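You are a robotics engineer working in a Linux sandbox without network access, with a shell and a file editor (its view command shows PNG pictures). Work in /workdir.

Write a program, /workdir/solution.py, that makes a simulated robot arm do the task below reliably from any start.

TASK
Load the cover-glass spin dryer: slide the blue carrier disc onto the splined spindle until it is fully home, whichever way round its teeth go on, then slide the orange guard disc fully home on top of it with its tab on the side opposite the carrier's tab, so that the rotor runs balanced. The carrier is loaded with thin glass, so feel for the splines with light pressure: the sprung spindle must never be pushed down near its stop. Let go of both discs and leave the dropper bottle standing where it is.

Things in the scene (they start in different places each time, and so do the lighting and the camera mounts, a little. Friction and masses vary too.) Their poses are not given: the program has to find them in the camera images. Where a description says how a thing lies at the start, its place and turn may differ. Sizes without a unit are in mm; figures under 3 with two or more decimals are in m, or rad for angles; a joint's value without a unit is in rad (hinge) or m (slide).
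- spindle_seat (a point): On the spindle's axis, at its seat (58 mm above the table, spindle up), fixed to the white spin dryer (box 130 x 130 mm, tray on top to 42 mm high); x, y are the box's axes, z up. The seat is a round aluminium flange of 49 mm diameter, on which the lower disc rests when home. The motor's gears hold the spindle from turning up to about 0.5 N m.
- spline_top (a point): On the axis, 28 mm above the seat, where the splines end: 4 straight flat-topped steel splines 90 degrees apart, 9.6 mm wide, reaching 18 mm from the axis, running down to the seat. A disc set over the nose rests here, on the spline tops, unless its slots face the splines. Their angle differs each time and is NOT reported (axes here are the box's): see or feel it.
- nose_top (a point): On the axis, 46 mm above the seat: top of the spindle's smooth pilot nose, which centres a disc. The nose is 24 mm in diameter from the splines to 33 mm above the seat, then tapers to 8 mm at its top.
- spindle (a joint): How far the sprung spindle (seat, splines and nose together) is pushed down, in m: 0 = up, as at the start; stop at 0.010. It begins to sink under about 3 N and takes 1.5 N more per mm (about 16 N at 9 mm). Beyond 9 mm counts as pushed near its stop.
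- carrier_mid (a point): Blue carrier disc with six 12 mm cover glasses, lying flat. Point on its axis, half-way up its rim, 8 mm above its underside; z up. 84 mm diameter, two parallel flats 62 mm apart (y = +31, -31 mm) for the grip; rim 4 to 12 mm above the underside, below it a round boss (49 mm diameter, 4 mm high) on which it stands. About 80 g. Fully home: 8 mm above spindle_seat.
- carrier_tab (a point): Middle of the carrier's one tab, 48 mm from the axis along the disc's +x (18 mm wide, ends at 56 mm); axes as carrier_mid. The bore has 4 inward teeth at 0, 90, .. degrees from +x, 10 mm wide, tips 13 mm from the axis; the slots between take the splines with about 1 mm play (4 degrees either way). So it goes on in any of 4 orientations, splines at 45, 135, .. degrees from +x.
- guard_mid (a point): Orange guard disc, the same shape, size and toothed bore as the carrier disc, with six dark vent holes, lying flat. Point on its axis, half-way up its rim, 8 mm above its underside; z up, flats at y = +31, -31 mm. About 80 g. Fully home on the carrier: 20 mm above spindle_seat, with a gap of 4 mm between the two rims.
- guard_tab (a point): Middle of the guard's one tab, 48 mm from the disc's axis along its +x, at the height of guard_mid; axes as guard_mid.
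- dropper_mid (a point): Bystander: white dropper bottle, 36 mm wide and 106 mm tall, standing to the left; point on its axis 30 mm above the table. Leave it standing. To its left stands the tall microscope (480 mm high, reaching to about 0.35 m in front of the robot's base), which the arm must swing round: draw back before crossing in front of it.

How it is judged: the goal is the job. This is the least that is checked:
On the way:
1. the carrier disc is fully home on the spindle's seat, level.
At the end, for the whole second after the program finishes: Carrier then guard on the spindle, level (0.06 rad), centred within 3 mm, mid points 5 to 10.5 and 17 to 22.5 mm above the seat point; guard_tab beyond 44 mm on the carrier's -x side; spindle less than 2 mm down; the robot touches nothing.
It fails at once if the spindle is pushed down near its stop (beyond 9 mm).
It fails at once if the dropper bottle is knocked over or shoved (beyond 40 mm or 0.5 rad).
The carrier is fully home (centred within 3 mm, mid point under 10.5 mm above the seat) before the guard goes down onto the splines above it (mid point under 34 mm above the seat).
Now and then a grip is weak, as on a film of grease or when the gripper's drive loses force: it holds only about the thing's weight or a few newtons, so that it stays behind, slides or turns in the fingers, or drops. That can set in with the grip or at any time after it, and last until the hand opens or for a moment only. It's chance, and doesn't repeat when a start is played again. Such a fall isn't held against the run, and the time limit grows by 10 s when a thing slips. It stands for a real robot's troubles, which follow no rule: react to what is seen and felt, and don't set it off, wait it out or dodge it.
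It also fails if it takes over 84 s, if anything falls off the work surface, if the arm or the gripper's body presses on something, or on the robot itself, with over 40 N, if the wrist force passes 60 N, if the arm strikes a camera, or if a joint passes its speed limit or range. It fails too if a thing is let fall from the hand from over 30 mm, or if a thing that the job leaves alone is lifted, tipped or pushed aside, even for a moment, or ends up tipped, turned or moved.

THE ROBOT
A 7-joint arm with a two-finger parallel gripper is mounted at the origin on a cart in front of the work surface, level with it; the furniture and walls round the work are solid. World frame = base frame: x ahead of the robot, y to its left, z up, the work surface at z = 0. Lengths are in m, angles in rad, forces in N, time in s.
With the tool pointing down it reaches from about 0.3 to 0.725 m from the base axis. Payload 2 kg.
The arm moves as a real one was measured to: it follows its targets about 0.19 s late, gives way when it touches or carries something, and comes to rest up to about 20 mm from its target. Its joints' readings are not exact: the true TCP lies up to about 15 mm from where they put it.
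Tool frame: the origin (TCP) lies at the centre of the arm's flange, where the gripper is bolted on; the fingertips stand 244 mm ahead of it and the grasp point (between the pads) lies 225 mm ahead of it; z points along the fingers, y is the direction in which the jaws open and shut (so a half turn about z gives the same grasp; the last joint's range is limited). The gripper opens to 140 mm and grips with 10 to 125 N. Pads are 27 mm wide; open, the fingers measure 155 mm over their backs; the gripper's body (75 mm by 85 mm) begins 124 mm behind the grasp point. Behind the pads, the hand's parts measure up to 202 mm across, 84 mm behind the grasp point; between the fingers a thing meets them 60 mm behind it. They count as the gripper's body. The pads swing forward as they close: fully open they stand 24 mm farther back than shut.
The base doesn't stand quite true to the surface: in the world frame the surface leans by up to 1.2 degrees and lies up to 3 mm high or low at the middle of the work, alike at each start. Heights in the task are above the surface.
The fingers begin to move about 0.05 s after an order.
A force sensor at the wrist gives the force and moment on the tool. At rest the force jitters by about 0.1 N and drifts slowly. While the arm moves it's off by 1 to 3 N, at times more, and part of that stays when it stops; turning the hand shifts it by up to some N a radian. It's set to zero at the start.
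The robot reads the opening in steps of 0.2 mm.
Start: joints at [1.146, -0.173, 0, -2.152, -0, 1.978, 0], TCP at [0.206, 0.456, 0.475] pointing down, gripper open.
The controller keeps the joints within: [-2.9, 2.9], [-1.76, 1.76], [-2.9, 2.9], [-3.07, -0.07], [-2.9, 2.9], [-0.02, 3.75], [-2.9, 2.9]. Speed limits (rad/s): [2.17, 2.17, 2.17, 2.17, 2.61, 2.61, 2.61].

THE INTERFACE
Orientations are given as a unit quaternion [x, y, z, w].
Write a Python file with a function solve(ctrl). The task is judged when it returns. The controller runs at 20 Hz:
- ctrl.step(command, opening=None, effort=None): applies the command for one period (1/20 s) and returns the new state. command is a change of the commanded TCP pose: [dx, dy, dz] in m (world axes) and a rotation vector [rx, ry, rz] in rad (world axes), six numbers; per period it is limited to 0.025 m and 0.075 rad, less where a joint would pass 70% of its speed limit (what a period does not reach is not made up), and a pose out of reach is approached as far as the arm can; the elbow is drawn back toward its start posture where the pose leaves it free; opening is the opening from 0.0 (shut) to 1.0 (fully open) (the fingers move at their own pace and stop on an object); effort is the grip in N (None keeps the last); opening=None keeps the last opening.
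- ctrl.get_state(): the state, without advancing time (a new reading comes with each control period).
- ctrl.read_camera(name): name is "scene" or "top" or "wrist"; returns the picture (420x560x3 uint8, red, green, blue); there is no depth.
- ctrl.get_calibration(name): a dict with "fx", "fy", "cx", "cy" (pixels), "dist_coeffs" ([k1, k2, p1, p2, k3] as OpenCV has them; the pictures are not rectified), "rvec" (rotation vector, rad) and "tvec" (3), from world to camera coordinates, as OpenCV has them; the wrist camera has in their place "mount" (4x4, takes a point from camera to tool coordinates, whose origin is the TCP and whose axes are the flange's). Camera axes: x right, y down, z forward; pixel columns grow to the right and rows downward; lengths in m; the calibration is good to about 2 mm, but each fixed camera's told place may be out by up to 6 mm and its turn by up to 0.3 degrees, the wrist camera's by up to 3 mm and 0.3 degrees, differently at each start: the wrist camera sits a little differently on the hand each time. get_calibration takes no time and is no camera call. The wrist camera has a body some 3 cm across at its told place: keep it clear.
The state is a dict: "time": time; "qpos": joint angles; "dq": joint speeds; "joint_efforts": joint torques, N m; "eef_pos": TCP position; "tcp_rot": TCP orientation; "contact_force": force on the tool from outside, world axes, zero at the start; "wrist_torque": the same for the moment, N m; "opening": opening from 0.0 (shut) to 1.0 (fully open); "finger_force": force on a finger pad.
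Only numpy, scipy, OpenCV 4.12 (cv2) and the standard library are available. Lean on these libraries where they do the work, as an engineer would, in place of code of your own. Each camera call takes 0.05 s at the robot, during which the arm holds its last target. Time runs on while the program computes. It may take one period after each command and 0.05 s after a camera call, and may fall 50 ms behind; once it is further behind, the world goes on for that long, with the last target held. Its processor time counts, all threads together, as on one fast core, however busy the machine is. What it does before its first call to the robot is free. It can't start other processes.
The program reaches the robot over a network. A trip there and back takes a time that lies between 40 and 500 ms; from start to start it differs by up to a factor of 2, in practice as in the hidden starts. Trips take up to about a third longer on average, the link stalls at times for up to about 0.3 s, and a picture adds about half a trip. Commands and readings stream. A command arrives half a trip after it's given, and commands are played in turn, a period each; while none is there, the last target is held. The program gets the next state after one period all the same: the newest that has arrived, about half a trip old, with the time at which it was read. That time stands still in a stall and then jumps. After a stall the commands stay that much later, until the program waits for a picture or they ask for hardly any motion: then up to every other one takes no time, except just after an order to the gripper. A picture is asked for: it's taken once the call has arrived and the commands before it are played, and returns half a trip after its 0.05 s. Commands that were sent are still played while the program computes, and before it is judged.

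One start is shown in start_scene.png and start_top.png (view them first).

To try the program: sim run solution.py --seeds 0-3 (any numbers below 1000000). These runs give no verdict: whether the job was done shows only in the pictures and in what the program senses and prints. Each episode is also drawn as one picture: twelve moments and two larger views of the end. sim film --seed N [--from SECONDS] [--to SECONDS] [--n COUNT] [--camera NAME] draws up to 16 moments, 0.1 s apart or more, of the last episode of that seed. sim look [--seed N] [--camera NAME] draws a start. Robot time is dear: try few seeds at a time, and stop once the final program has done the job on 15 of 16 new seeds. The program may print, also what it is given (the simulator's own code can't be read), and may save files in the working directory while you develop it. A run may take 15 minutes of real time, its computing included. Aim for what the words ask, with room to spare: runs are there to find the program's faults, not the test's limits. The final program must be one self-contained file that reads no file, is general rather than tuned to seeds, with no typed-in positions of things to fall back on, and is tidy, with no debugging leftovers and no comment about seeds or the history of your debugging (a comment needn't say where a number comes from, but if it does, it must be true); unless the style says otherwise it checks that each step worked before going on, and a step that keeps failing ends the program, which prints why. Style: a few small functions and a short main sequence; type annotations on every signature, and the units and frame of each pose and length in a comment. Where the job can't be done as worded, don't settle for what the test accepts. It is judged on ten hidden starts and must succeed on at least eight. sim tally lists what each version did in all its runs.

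View /workdir/start_scene.png

View /workdir/start_top.png

```bash
cd /workdir; ls -la; sim --help; sim run --help; sim film --help; sim look --help; nproc; python3 -c "import matplotlib; print(matplotlib.__version__)"
```

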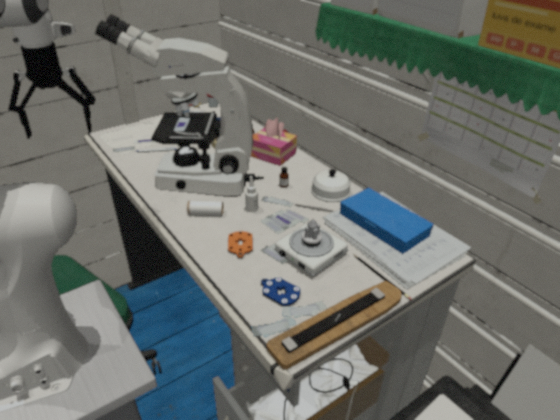

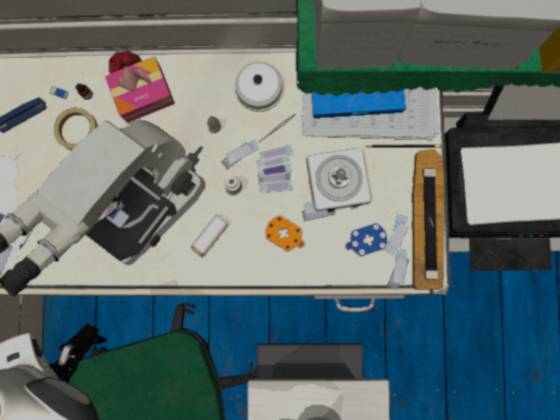

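```text
total 696
drwxr-xr-x  3 agent agent   4096 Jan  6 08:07 .
drwxr-xr-x 23 root  root    4096 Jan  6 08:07 ..
drwxr-xr-x  2 agent agent   4096 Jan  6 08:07 pics
-rw-r--r--  1 agent agent 369790 Jan  1  1970 start_scene.png
-rw-r--r--  1 agent agent 324128 Jan  1  1970 start_top.png
usage: sim [-h] {run,look,film,tally} ...

positional arguments:
  {run,look,film,tally}

options:
  -h, --help            show this help message and exit
usage: sim run [-h] [--seeds SEEDS] [--film] program

positional arguments:
  program

options:
  -h, --help     show this help message and exit
  --seeds SEEDS
  --film
usage: sim film [-h] [--seed SEED] [--from START] [--to STOP] [--n N]
                [--camera CAMERA]

options:
  -h, --help       show this help message and exit
  --seed SEED
  --from START
  --to STOP
  --n N
  --camera CAMERA
usage: sim look [-h] [--seed SEED] [--camera CAMERA]

options:
  -h, --help       show this help message and exit
  --seed SEED
  --camera CAMERA
4
Traceback (most recent call last):
  File "<string>", line 1, in <module>
    import matplotlib; print(matplotlib.__version__)
    ^^^^^^^^^^^^^^^^^
ModuleNotFoundError: No module named 'matplotlib'
```

```bash
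cd /workdir; for s in 1 2 3; do sim look --seed $s --camera top; done; sim look --seed 1 --camera wrist; sim look --seed 1; ls pics; python3 -V; python3 -c "import cv2,scipy,numpy;print(cv2.__version__,scipy.__version__,numpy.__version__)"
```

```text
picture: /workdir/pics/look_1.png
picture: /workdir/pics/look_2.png
picture: /workdir/pics/look_3.png
picture: /workdir/pics/look_4.png
picture: /workdir/pics/look_5.png
look_1.png
look_2.png
look_3.png
look_4.png
look_5.png
Python 3.13.15
4.12.0 1.16.1 2.3.5
```

```bash
cd /workdir; python3 -c "
import cv2,numpy as np
I=[cv2.imread(f'pics/look_{i}.png') for i in range(1,6)]
print([i.shape for i in I])
I.append(I[-1]*0)
cv2.imwrite('m.png',np.vstack([np.hstack(I[:3]),np.hstack(I[3:])]))"
```

View /workdir/m.png

```text
[(420, 560, 3), (420, 560, 3), (420, 560, 3), (420, 560, 3), (420, 560, 3)]
```

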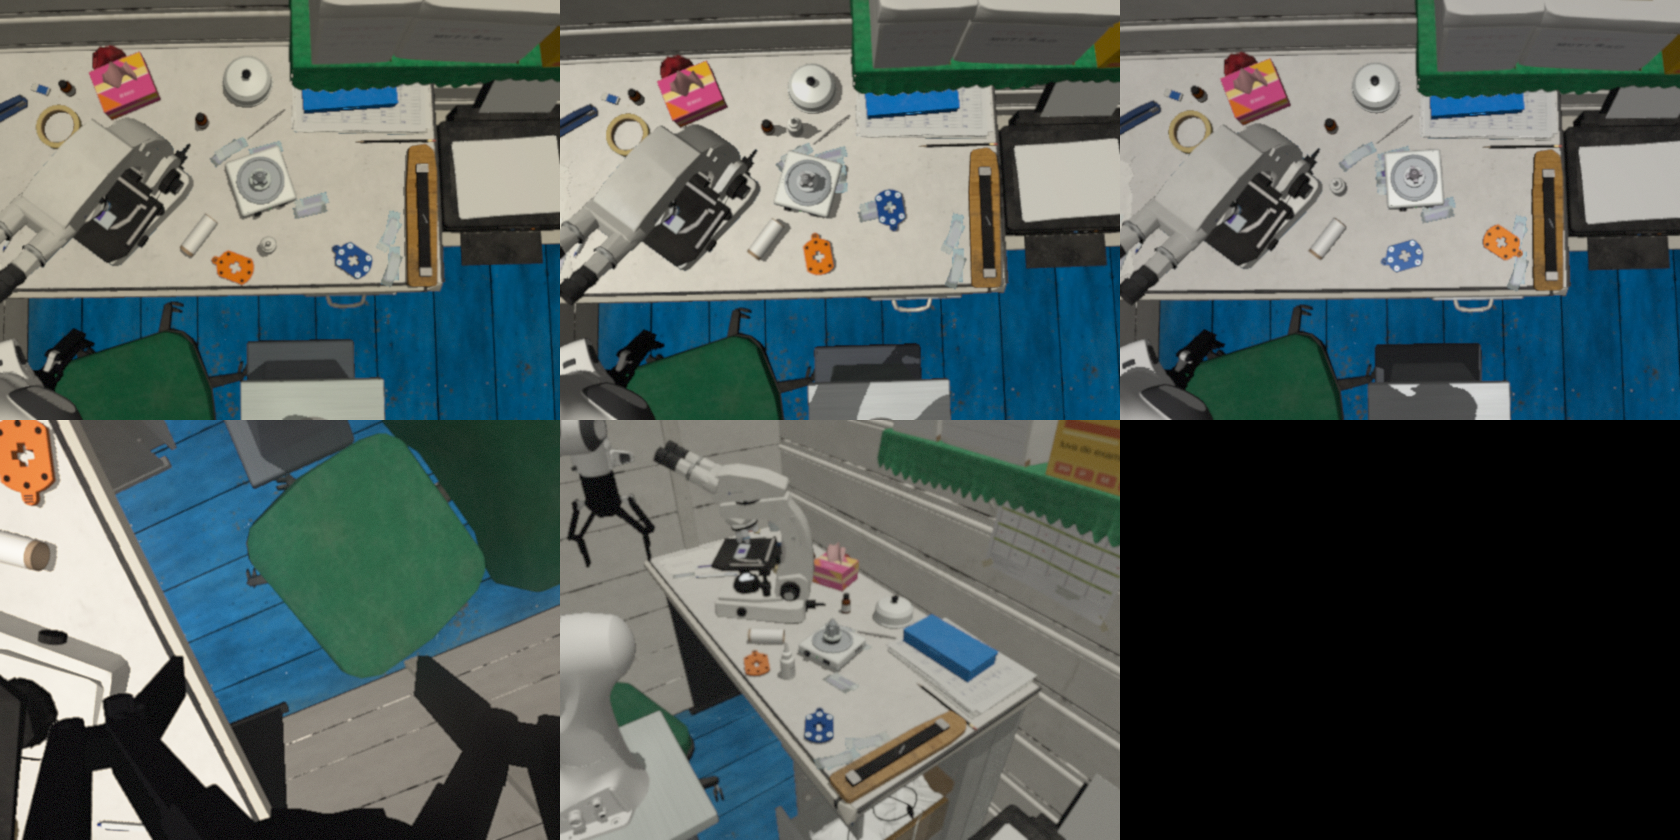

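```bash
cd /workdir; for s in $(seq 4 23); do sim look --seed $s --camera top >/dev/null; done; ls pics; python3 -c "
import cv2,numpy as np
I=[cv2.resize(cv2.imread(f'pics/look_{i}.png')[70:310,150:460],None,fx=1.25,fy=1.25) for i in range(6,26)]
cv2.imwrite('m.png',np.vstack([np.hstack(I[k:k+5]) for k in range(0,20,5)]))"
cat > p0.py <<'E'
import numpy as np
def solve(ctrl):
    np.set_printoptions(precision=4,suppress=True)
    for n in ('scene','top','wrist'): print(n,ctrl.get_calibration(n))
    print(ctrl.get_state())
E
sim run p0.py --seeds 0
```

View /workdir/m.png

```text
look_1.png
look_10.png
look_11.png
look_12.png
look_13.png
look_14.png
look_15.png
look_16.png
look_17.png
look_18.png
look_19.png
look_2.png
look_20.png
look_21.png
look_22.png
look_23.png
look_24.png
look_25.png
look_3.png
look_4.png
look_5.png
look_6.png
look_7.png
look_8.png
look_9.png
seed 0: ran (1.3 s)
  peaks (forces smoothed over 0.04 s; joint_speed as a share of its limit): {'wrist_N': 0.04, 'joint_speed': 0.0}
  printed:
    scene {'fx': 454.29388390599837, 'fy': 454.29388390599837, 'cx': 272.5557391492676, 'cy': 210.83484234279928, 'dist_coeffs': array([-0.0753,  0.    ,  0.    ,  0.    ,  0.    ]), 'rvec': array([ 2.087 , -0.6889,  0.3131]), 'tvec': array([-0.4087,  0.2967,  0.8717])}
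    top {'fx': 612.7379530284792, 'fy': 612.7379530284792, 'cx': 281.0002035620662, 'cy': 200.26264171635069, 'dist_coeffs': array([-0.0887,  0.    ,  0.    ,  0.    ,  0.    ]), 'rvec': array([ 2.1378, -2.1342,  0.1502]), 'tvec': array([0.0842, 0.5799, 1.3208])}
    wrist {'fx': 350.94109057246914, 'fy': 350.94109057246914, 'cx': 278.44428166280983, 'cy': 203.97585705586323, 'dist_coeffs': array([-0.0263,  0.    ,  0.    ,  0.    ,  0.    ]), 'mount': array([[-0.0001,  0.9708,  0.2399, -0.0799],
           [-1.    ,  0.0004, -0.002 ,  0.0157],
           [-0.002 , -0.2399,  0.9708,  0.0206],
           [ 0.    ,  0.    ,  0.    ,  1.    ]])}
    {'time': 0.0, 'qpos': array([ 1.146 , -0.1706,  0.    , -2.1526, -0.    ,  1.9784,  0.    ]), 'dq': array([-0.0037, -0.0015, -0.003 , -0.0002,  0.0017,  0.0057,  0.0005]), 'joint_efforts': array([ -0.1264, -26.6434,  -0.3104,  24.1119,   0.6389,   2.5971,
            -0.0275]), 'eef_pos': array([0.2062, 0.4558, 0.4733]), 'tcp_rot': array([ 0.8403,  0.5422, -0.0015,  0.001 ]), 'contact_force': array([0., 0., 0.]), 'wrist_torque': array([-0.0015, -0.001 , -0.0023]), 'finger_force': 0.0, 'opening': 0.9999428571428571}
1 run
```

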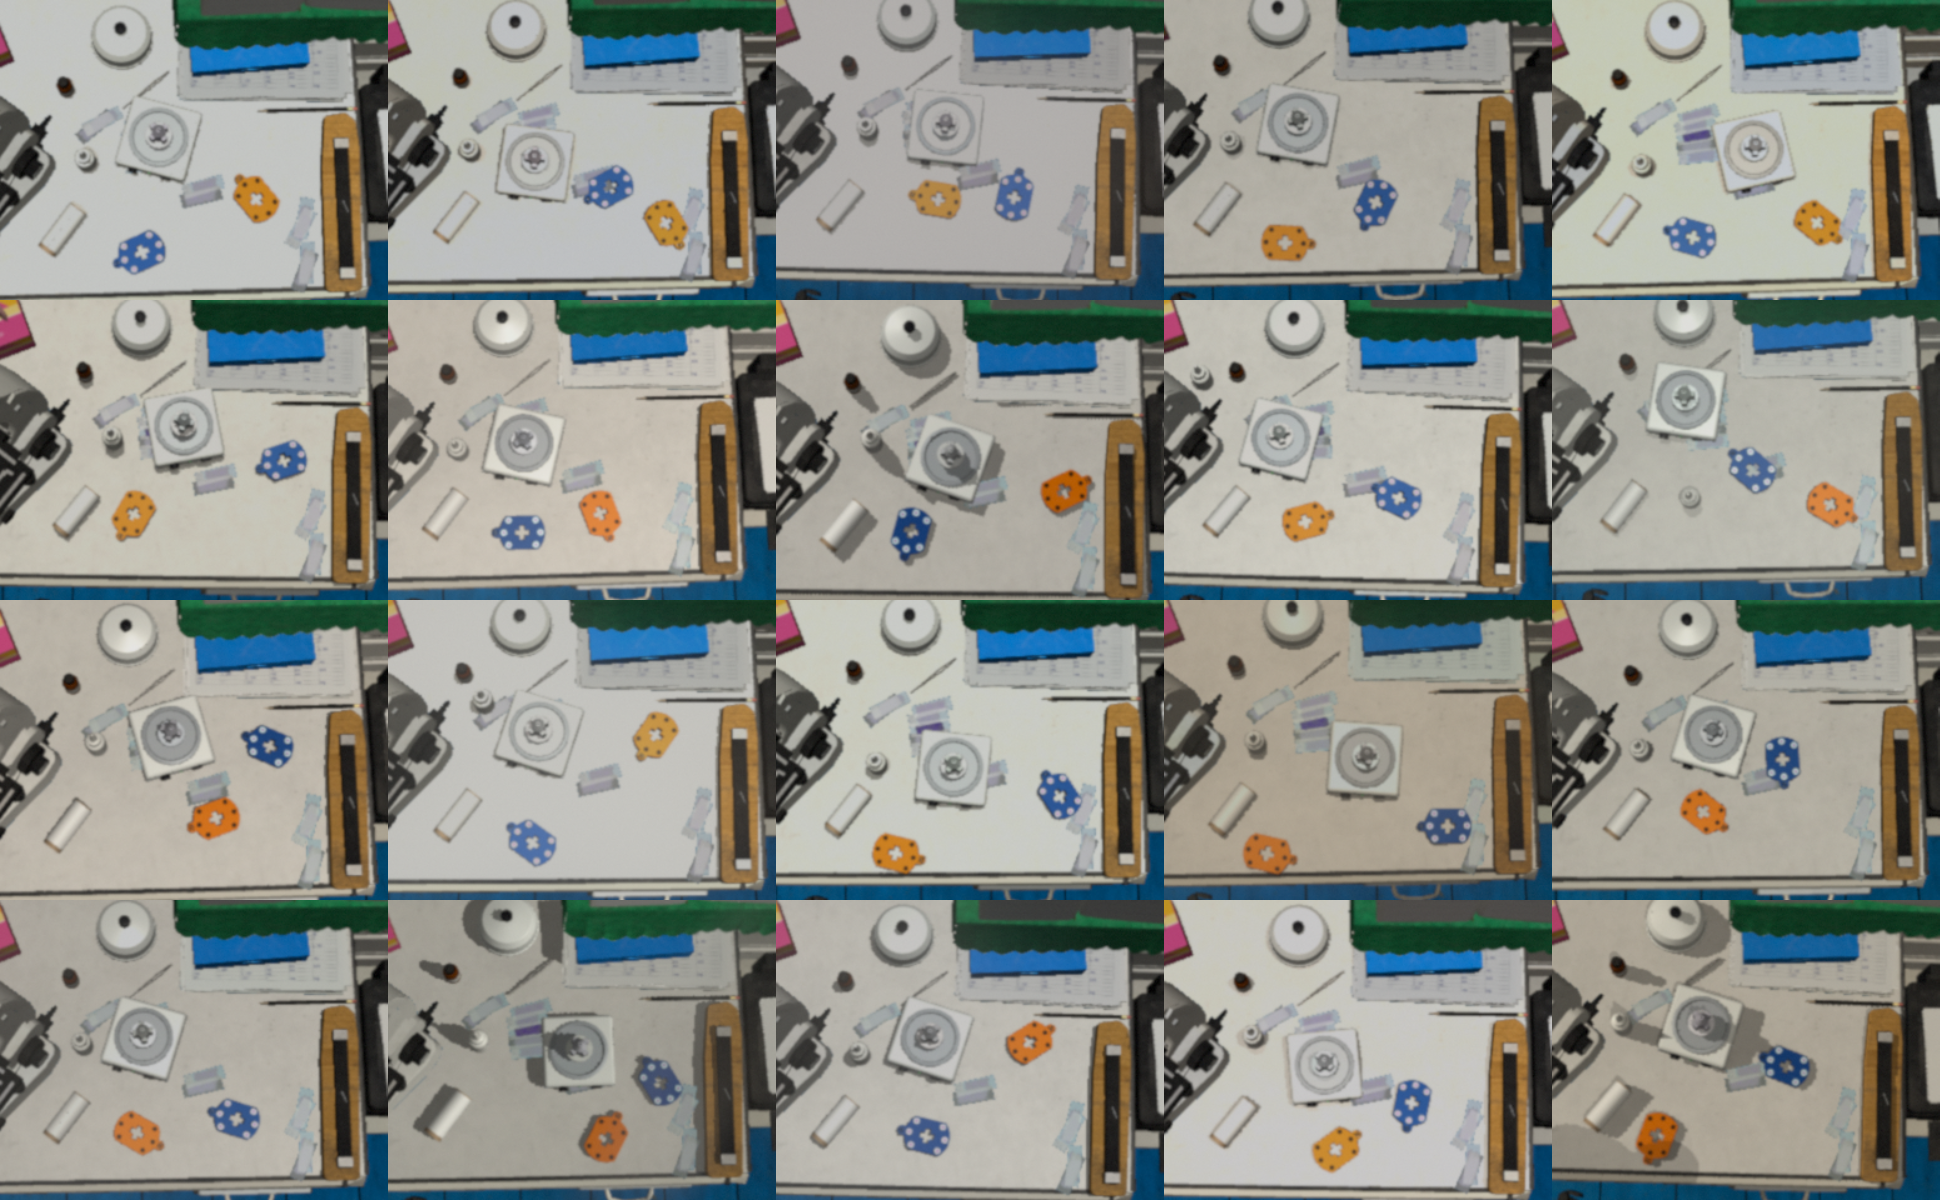

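```bash
cd /workdir; cat > g.py <<'E'
import cv2,numpy as np
np.set_printoptions(precision=3,suppress=True)
top=dict(K=np.array([[612.738,0,281],[0,612.738,200.26],[0,0,1]]),d=np.array([-0.0887,0,0,0,0]),r=np.array([2.1378,-2.1342,0.1502]),t=np.array([0.0842,0.5799,1.3208]))
sc=dict(K=np.array([[454.29,0,272.56],[0,454.29,210.83],[0,0,1]]),d=np.array([-0.0753,0,0,0,0]),r=np.array([2.087,-0.6889,0.3131]),t=np.array([-0.4087,0.2967,0.8717]))
def ray(c,p):
    R=cv2.Rodrigues(c['r'])[0];o=-R.T@c['t'];u=cv2.undistortPoints(np.array([[p]],float),c['K'],c['d'])[0,0];return o,R.T@np.r_[u,1]
def at(c,p,z):
    o,d=ray(c,p);return o+d*(z-o[2])/d[2]
def tri(p,q):
    o,d=ray(top,p);o2,d2=ray(sc,q);s=np.linalg.lstsq(np.c_[d,-d2],o2-o,rcond=None)[0];return o+d*s[0],o2+d2*s[1]
print(ray(top,(0,0))[0],ray(sc,(0,0))[0])
for n,p,z in [('guard',(284,233),.01),('car',(368,239),.01),('dryer',(339,177),.05),('bottle',(233,184),.08),('edge',(280,290),0),('wood',(415,220),0),('mic base',(203,185),0.02),('mic base',(130,262),0.02),('roll',(210,235),0.02),('bell',(259,85),0.03)]: print(n,at(top,p,z))
print('eye',tri((10,283),(105,30)),'shelf',tri((298,85),(316,35)),'head',tri((140,125),(228,45)),'stage',tri((170,215),(215,125)))
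E
python3 g.py; python3 -c "
import cv2
cv2.imwrite('m.png',cv2.resize(cv2.imread('start_scene.png')[130:330,150:430],None,fx=4,fy=4,interpolation=cv2.INTER_CUBIC))"; sim look --seed 0 --camera top
```

View /workdir/m.png

```text
[0.372 0.068 1.395] [ 0.037 -0.695  0.728]
guard [0.51  0.079 0.01 ]
car [ 0.496 -0.112  0.01 ]
dryer [ 0.632 -0.044  0.05 ]
bottle [0.61 0.19 0.08]
edge [0.382 0.087 0.   ]
wood [ 0.541 -0.222  0.   ]
mic base [0.619 0.264 0.02 ]
mic base [0.442 0.426 0.02 ]
roll [0.504 0.246 0.02 ]
bell [0.854 0.137 0.03 ]
eye (array([0.385, 0.492, 0.476]), array([0.366, 0.498, 0.479])) shelf (array([0.691, 0.054, 0.49 ]), array([0.68 , 0.062, 0.486])) head (array([0.645, 0.312, 0.43 ]), array([0.616, 0.327, 0.426])) stage (array([0.521, 0.294, 0.243]), array([0.534, 0.287, 0.244]))
picture: /workdir/pics/look_26.png
```

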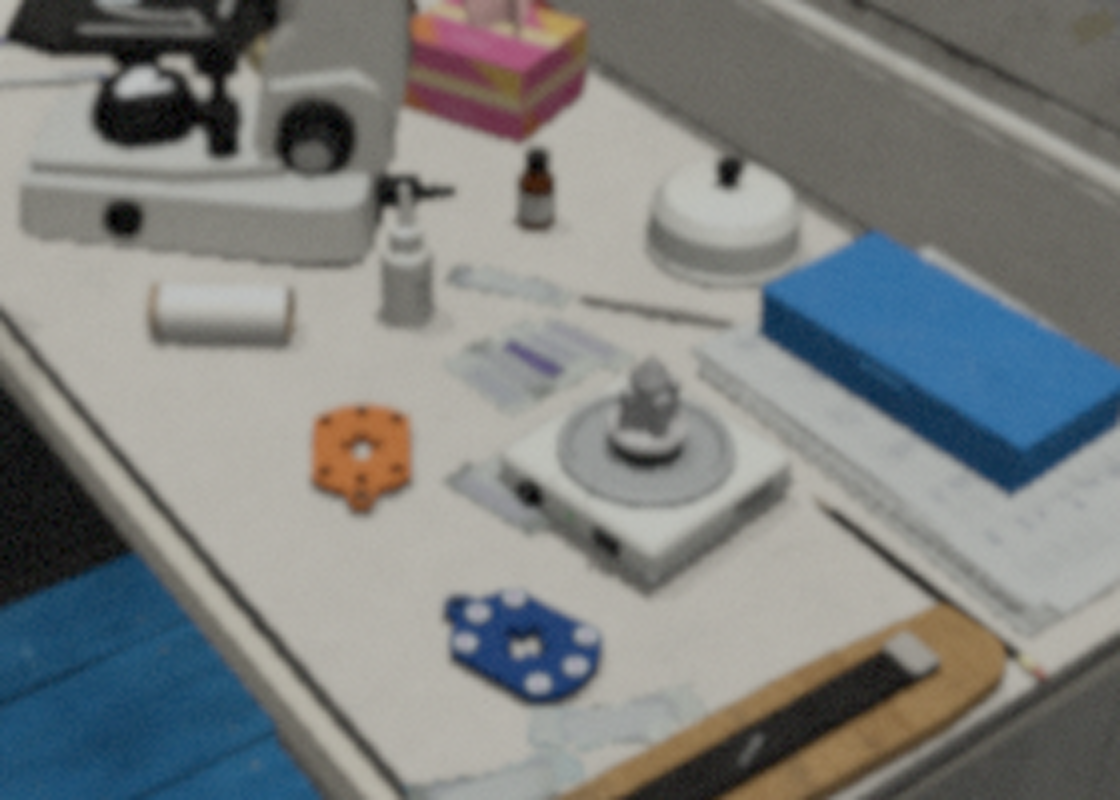

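```bash
cd /workdir; sim look --seed 0 --camera scene; python3 -c "
import cv2,numpy as np
a=cv2.resize(cv2.imread('pics/look_26.png')[0:140,260:460],None,fx=5,fy=5,interpolation=cv2.INTER_CUBIC)
b=cv2.resize(cv2.imread('pics/look_27.png')[0:140,290:490],None,fx=5,fy=5,interpolation=cv2.INTER_CUBIC)
cv2.imwrite('m.png',np.hstack([a,b]))
print(np.abs(cv2.imread('pics/look_26.png').astype(int)-cv2.imread('start_top.png')).mean())"
```

View /workdir/m.png

```text
picture: /workdir/pics/look_27.png
26.552901077097506
```

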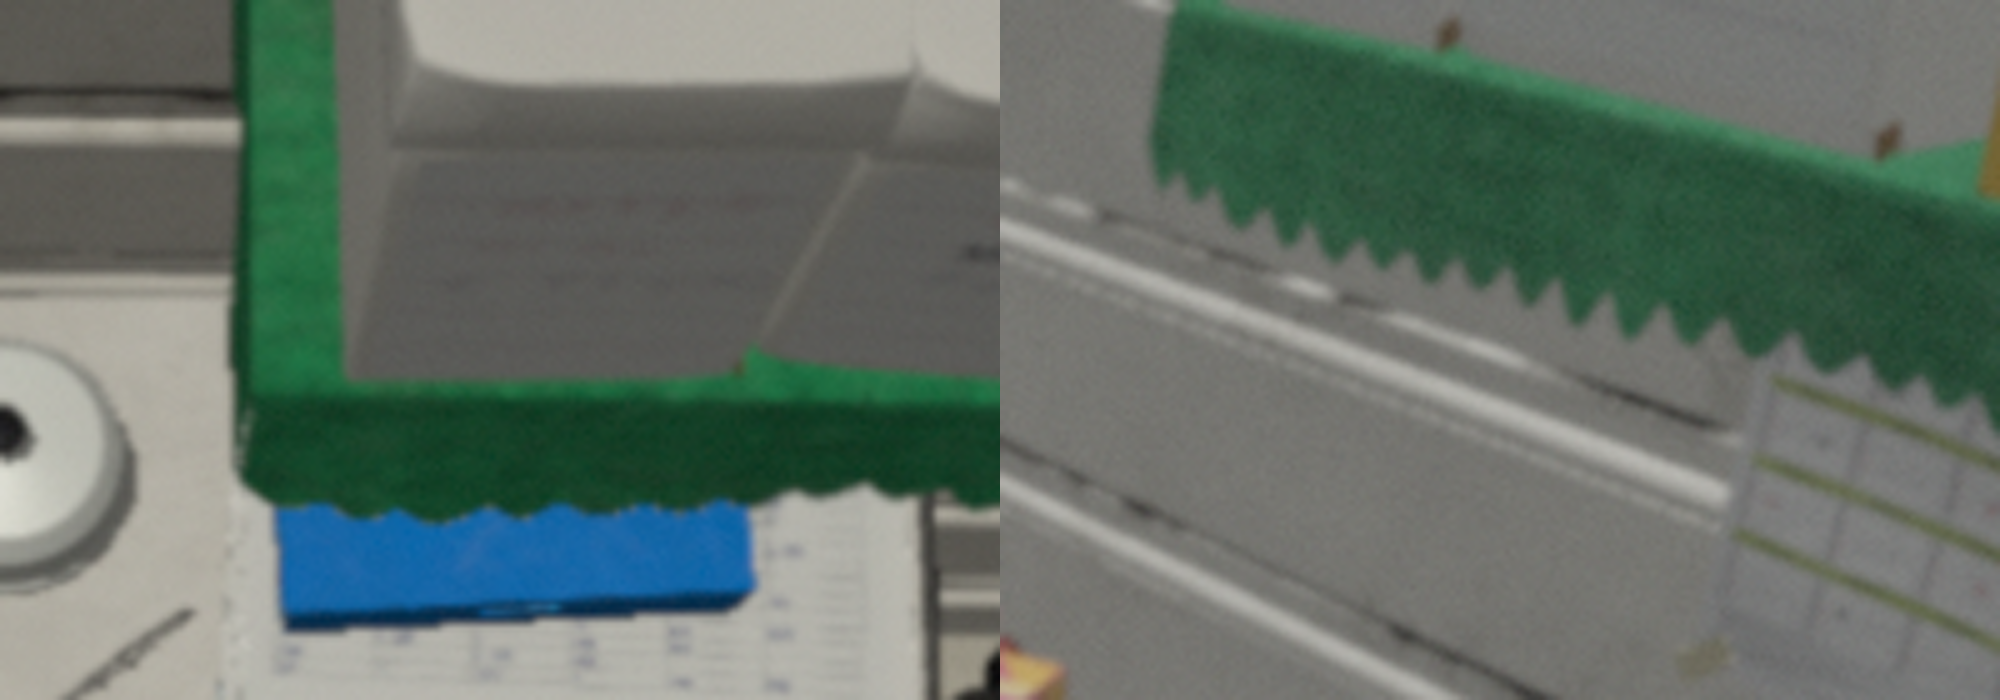

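```bash
cd /workdir; cat >> g.py <<'E'
print('shelf',tri((310,80),(324,1)),tri((309,96),(322,37)))
im=cv2.imread('pics/look_26.png');cv2.imwrite('m.png',cv2.resize(im,None,fx=2,fy=2))
E
python3 g.py | tail -1
```

View /workdir/m.png

```text
shelf (array([0.675, 0.038, 0.557]), array([0.677, 0.036, 0.558])) (array([0.674, 0.037, 0.488]), array([0.675, 0.036, 0.488]))
```

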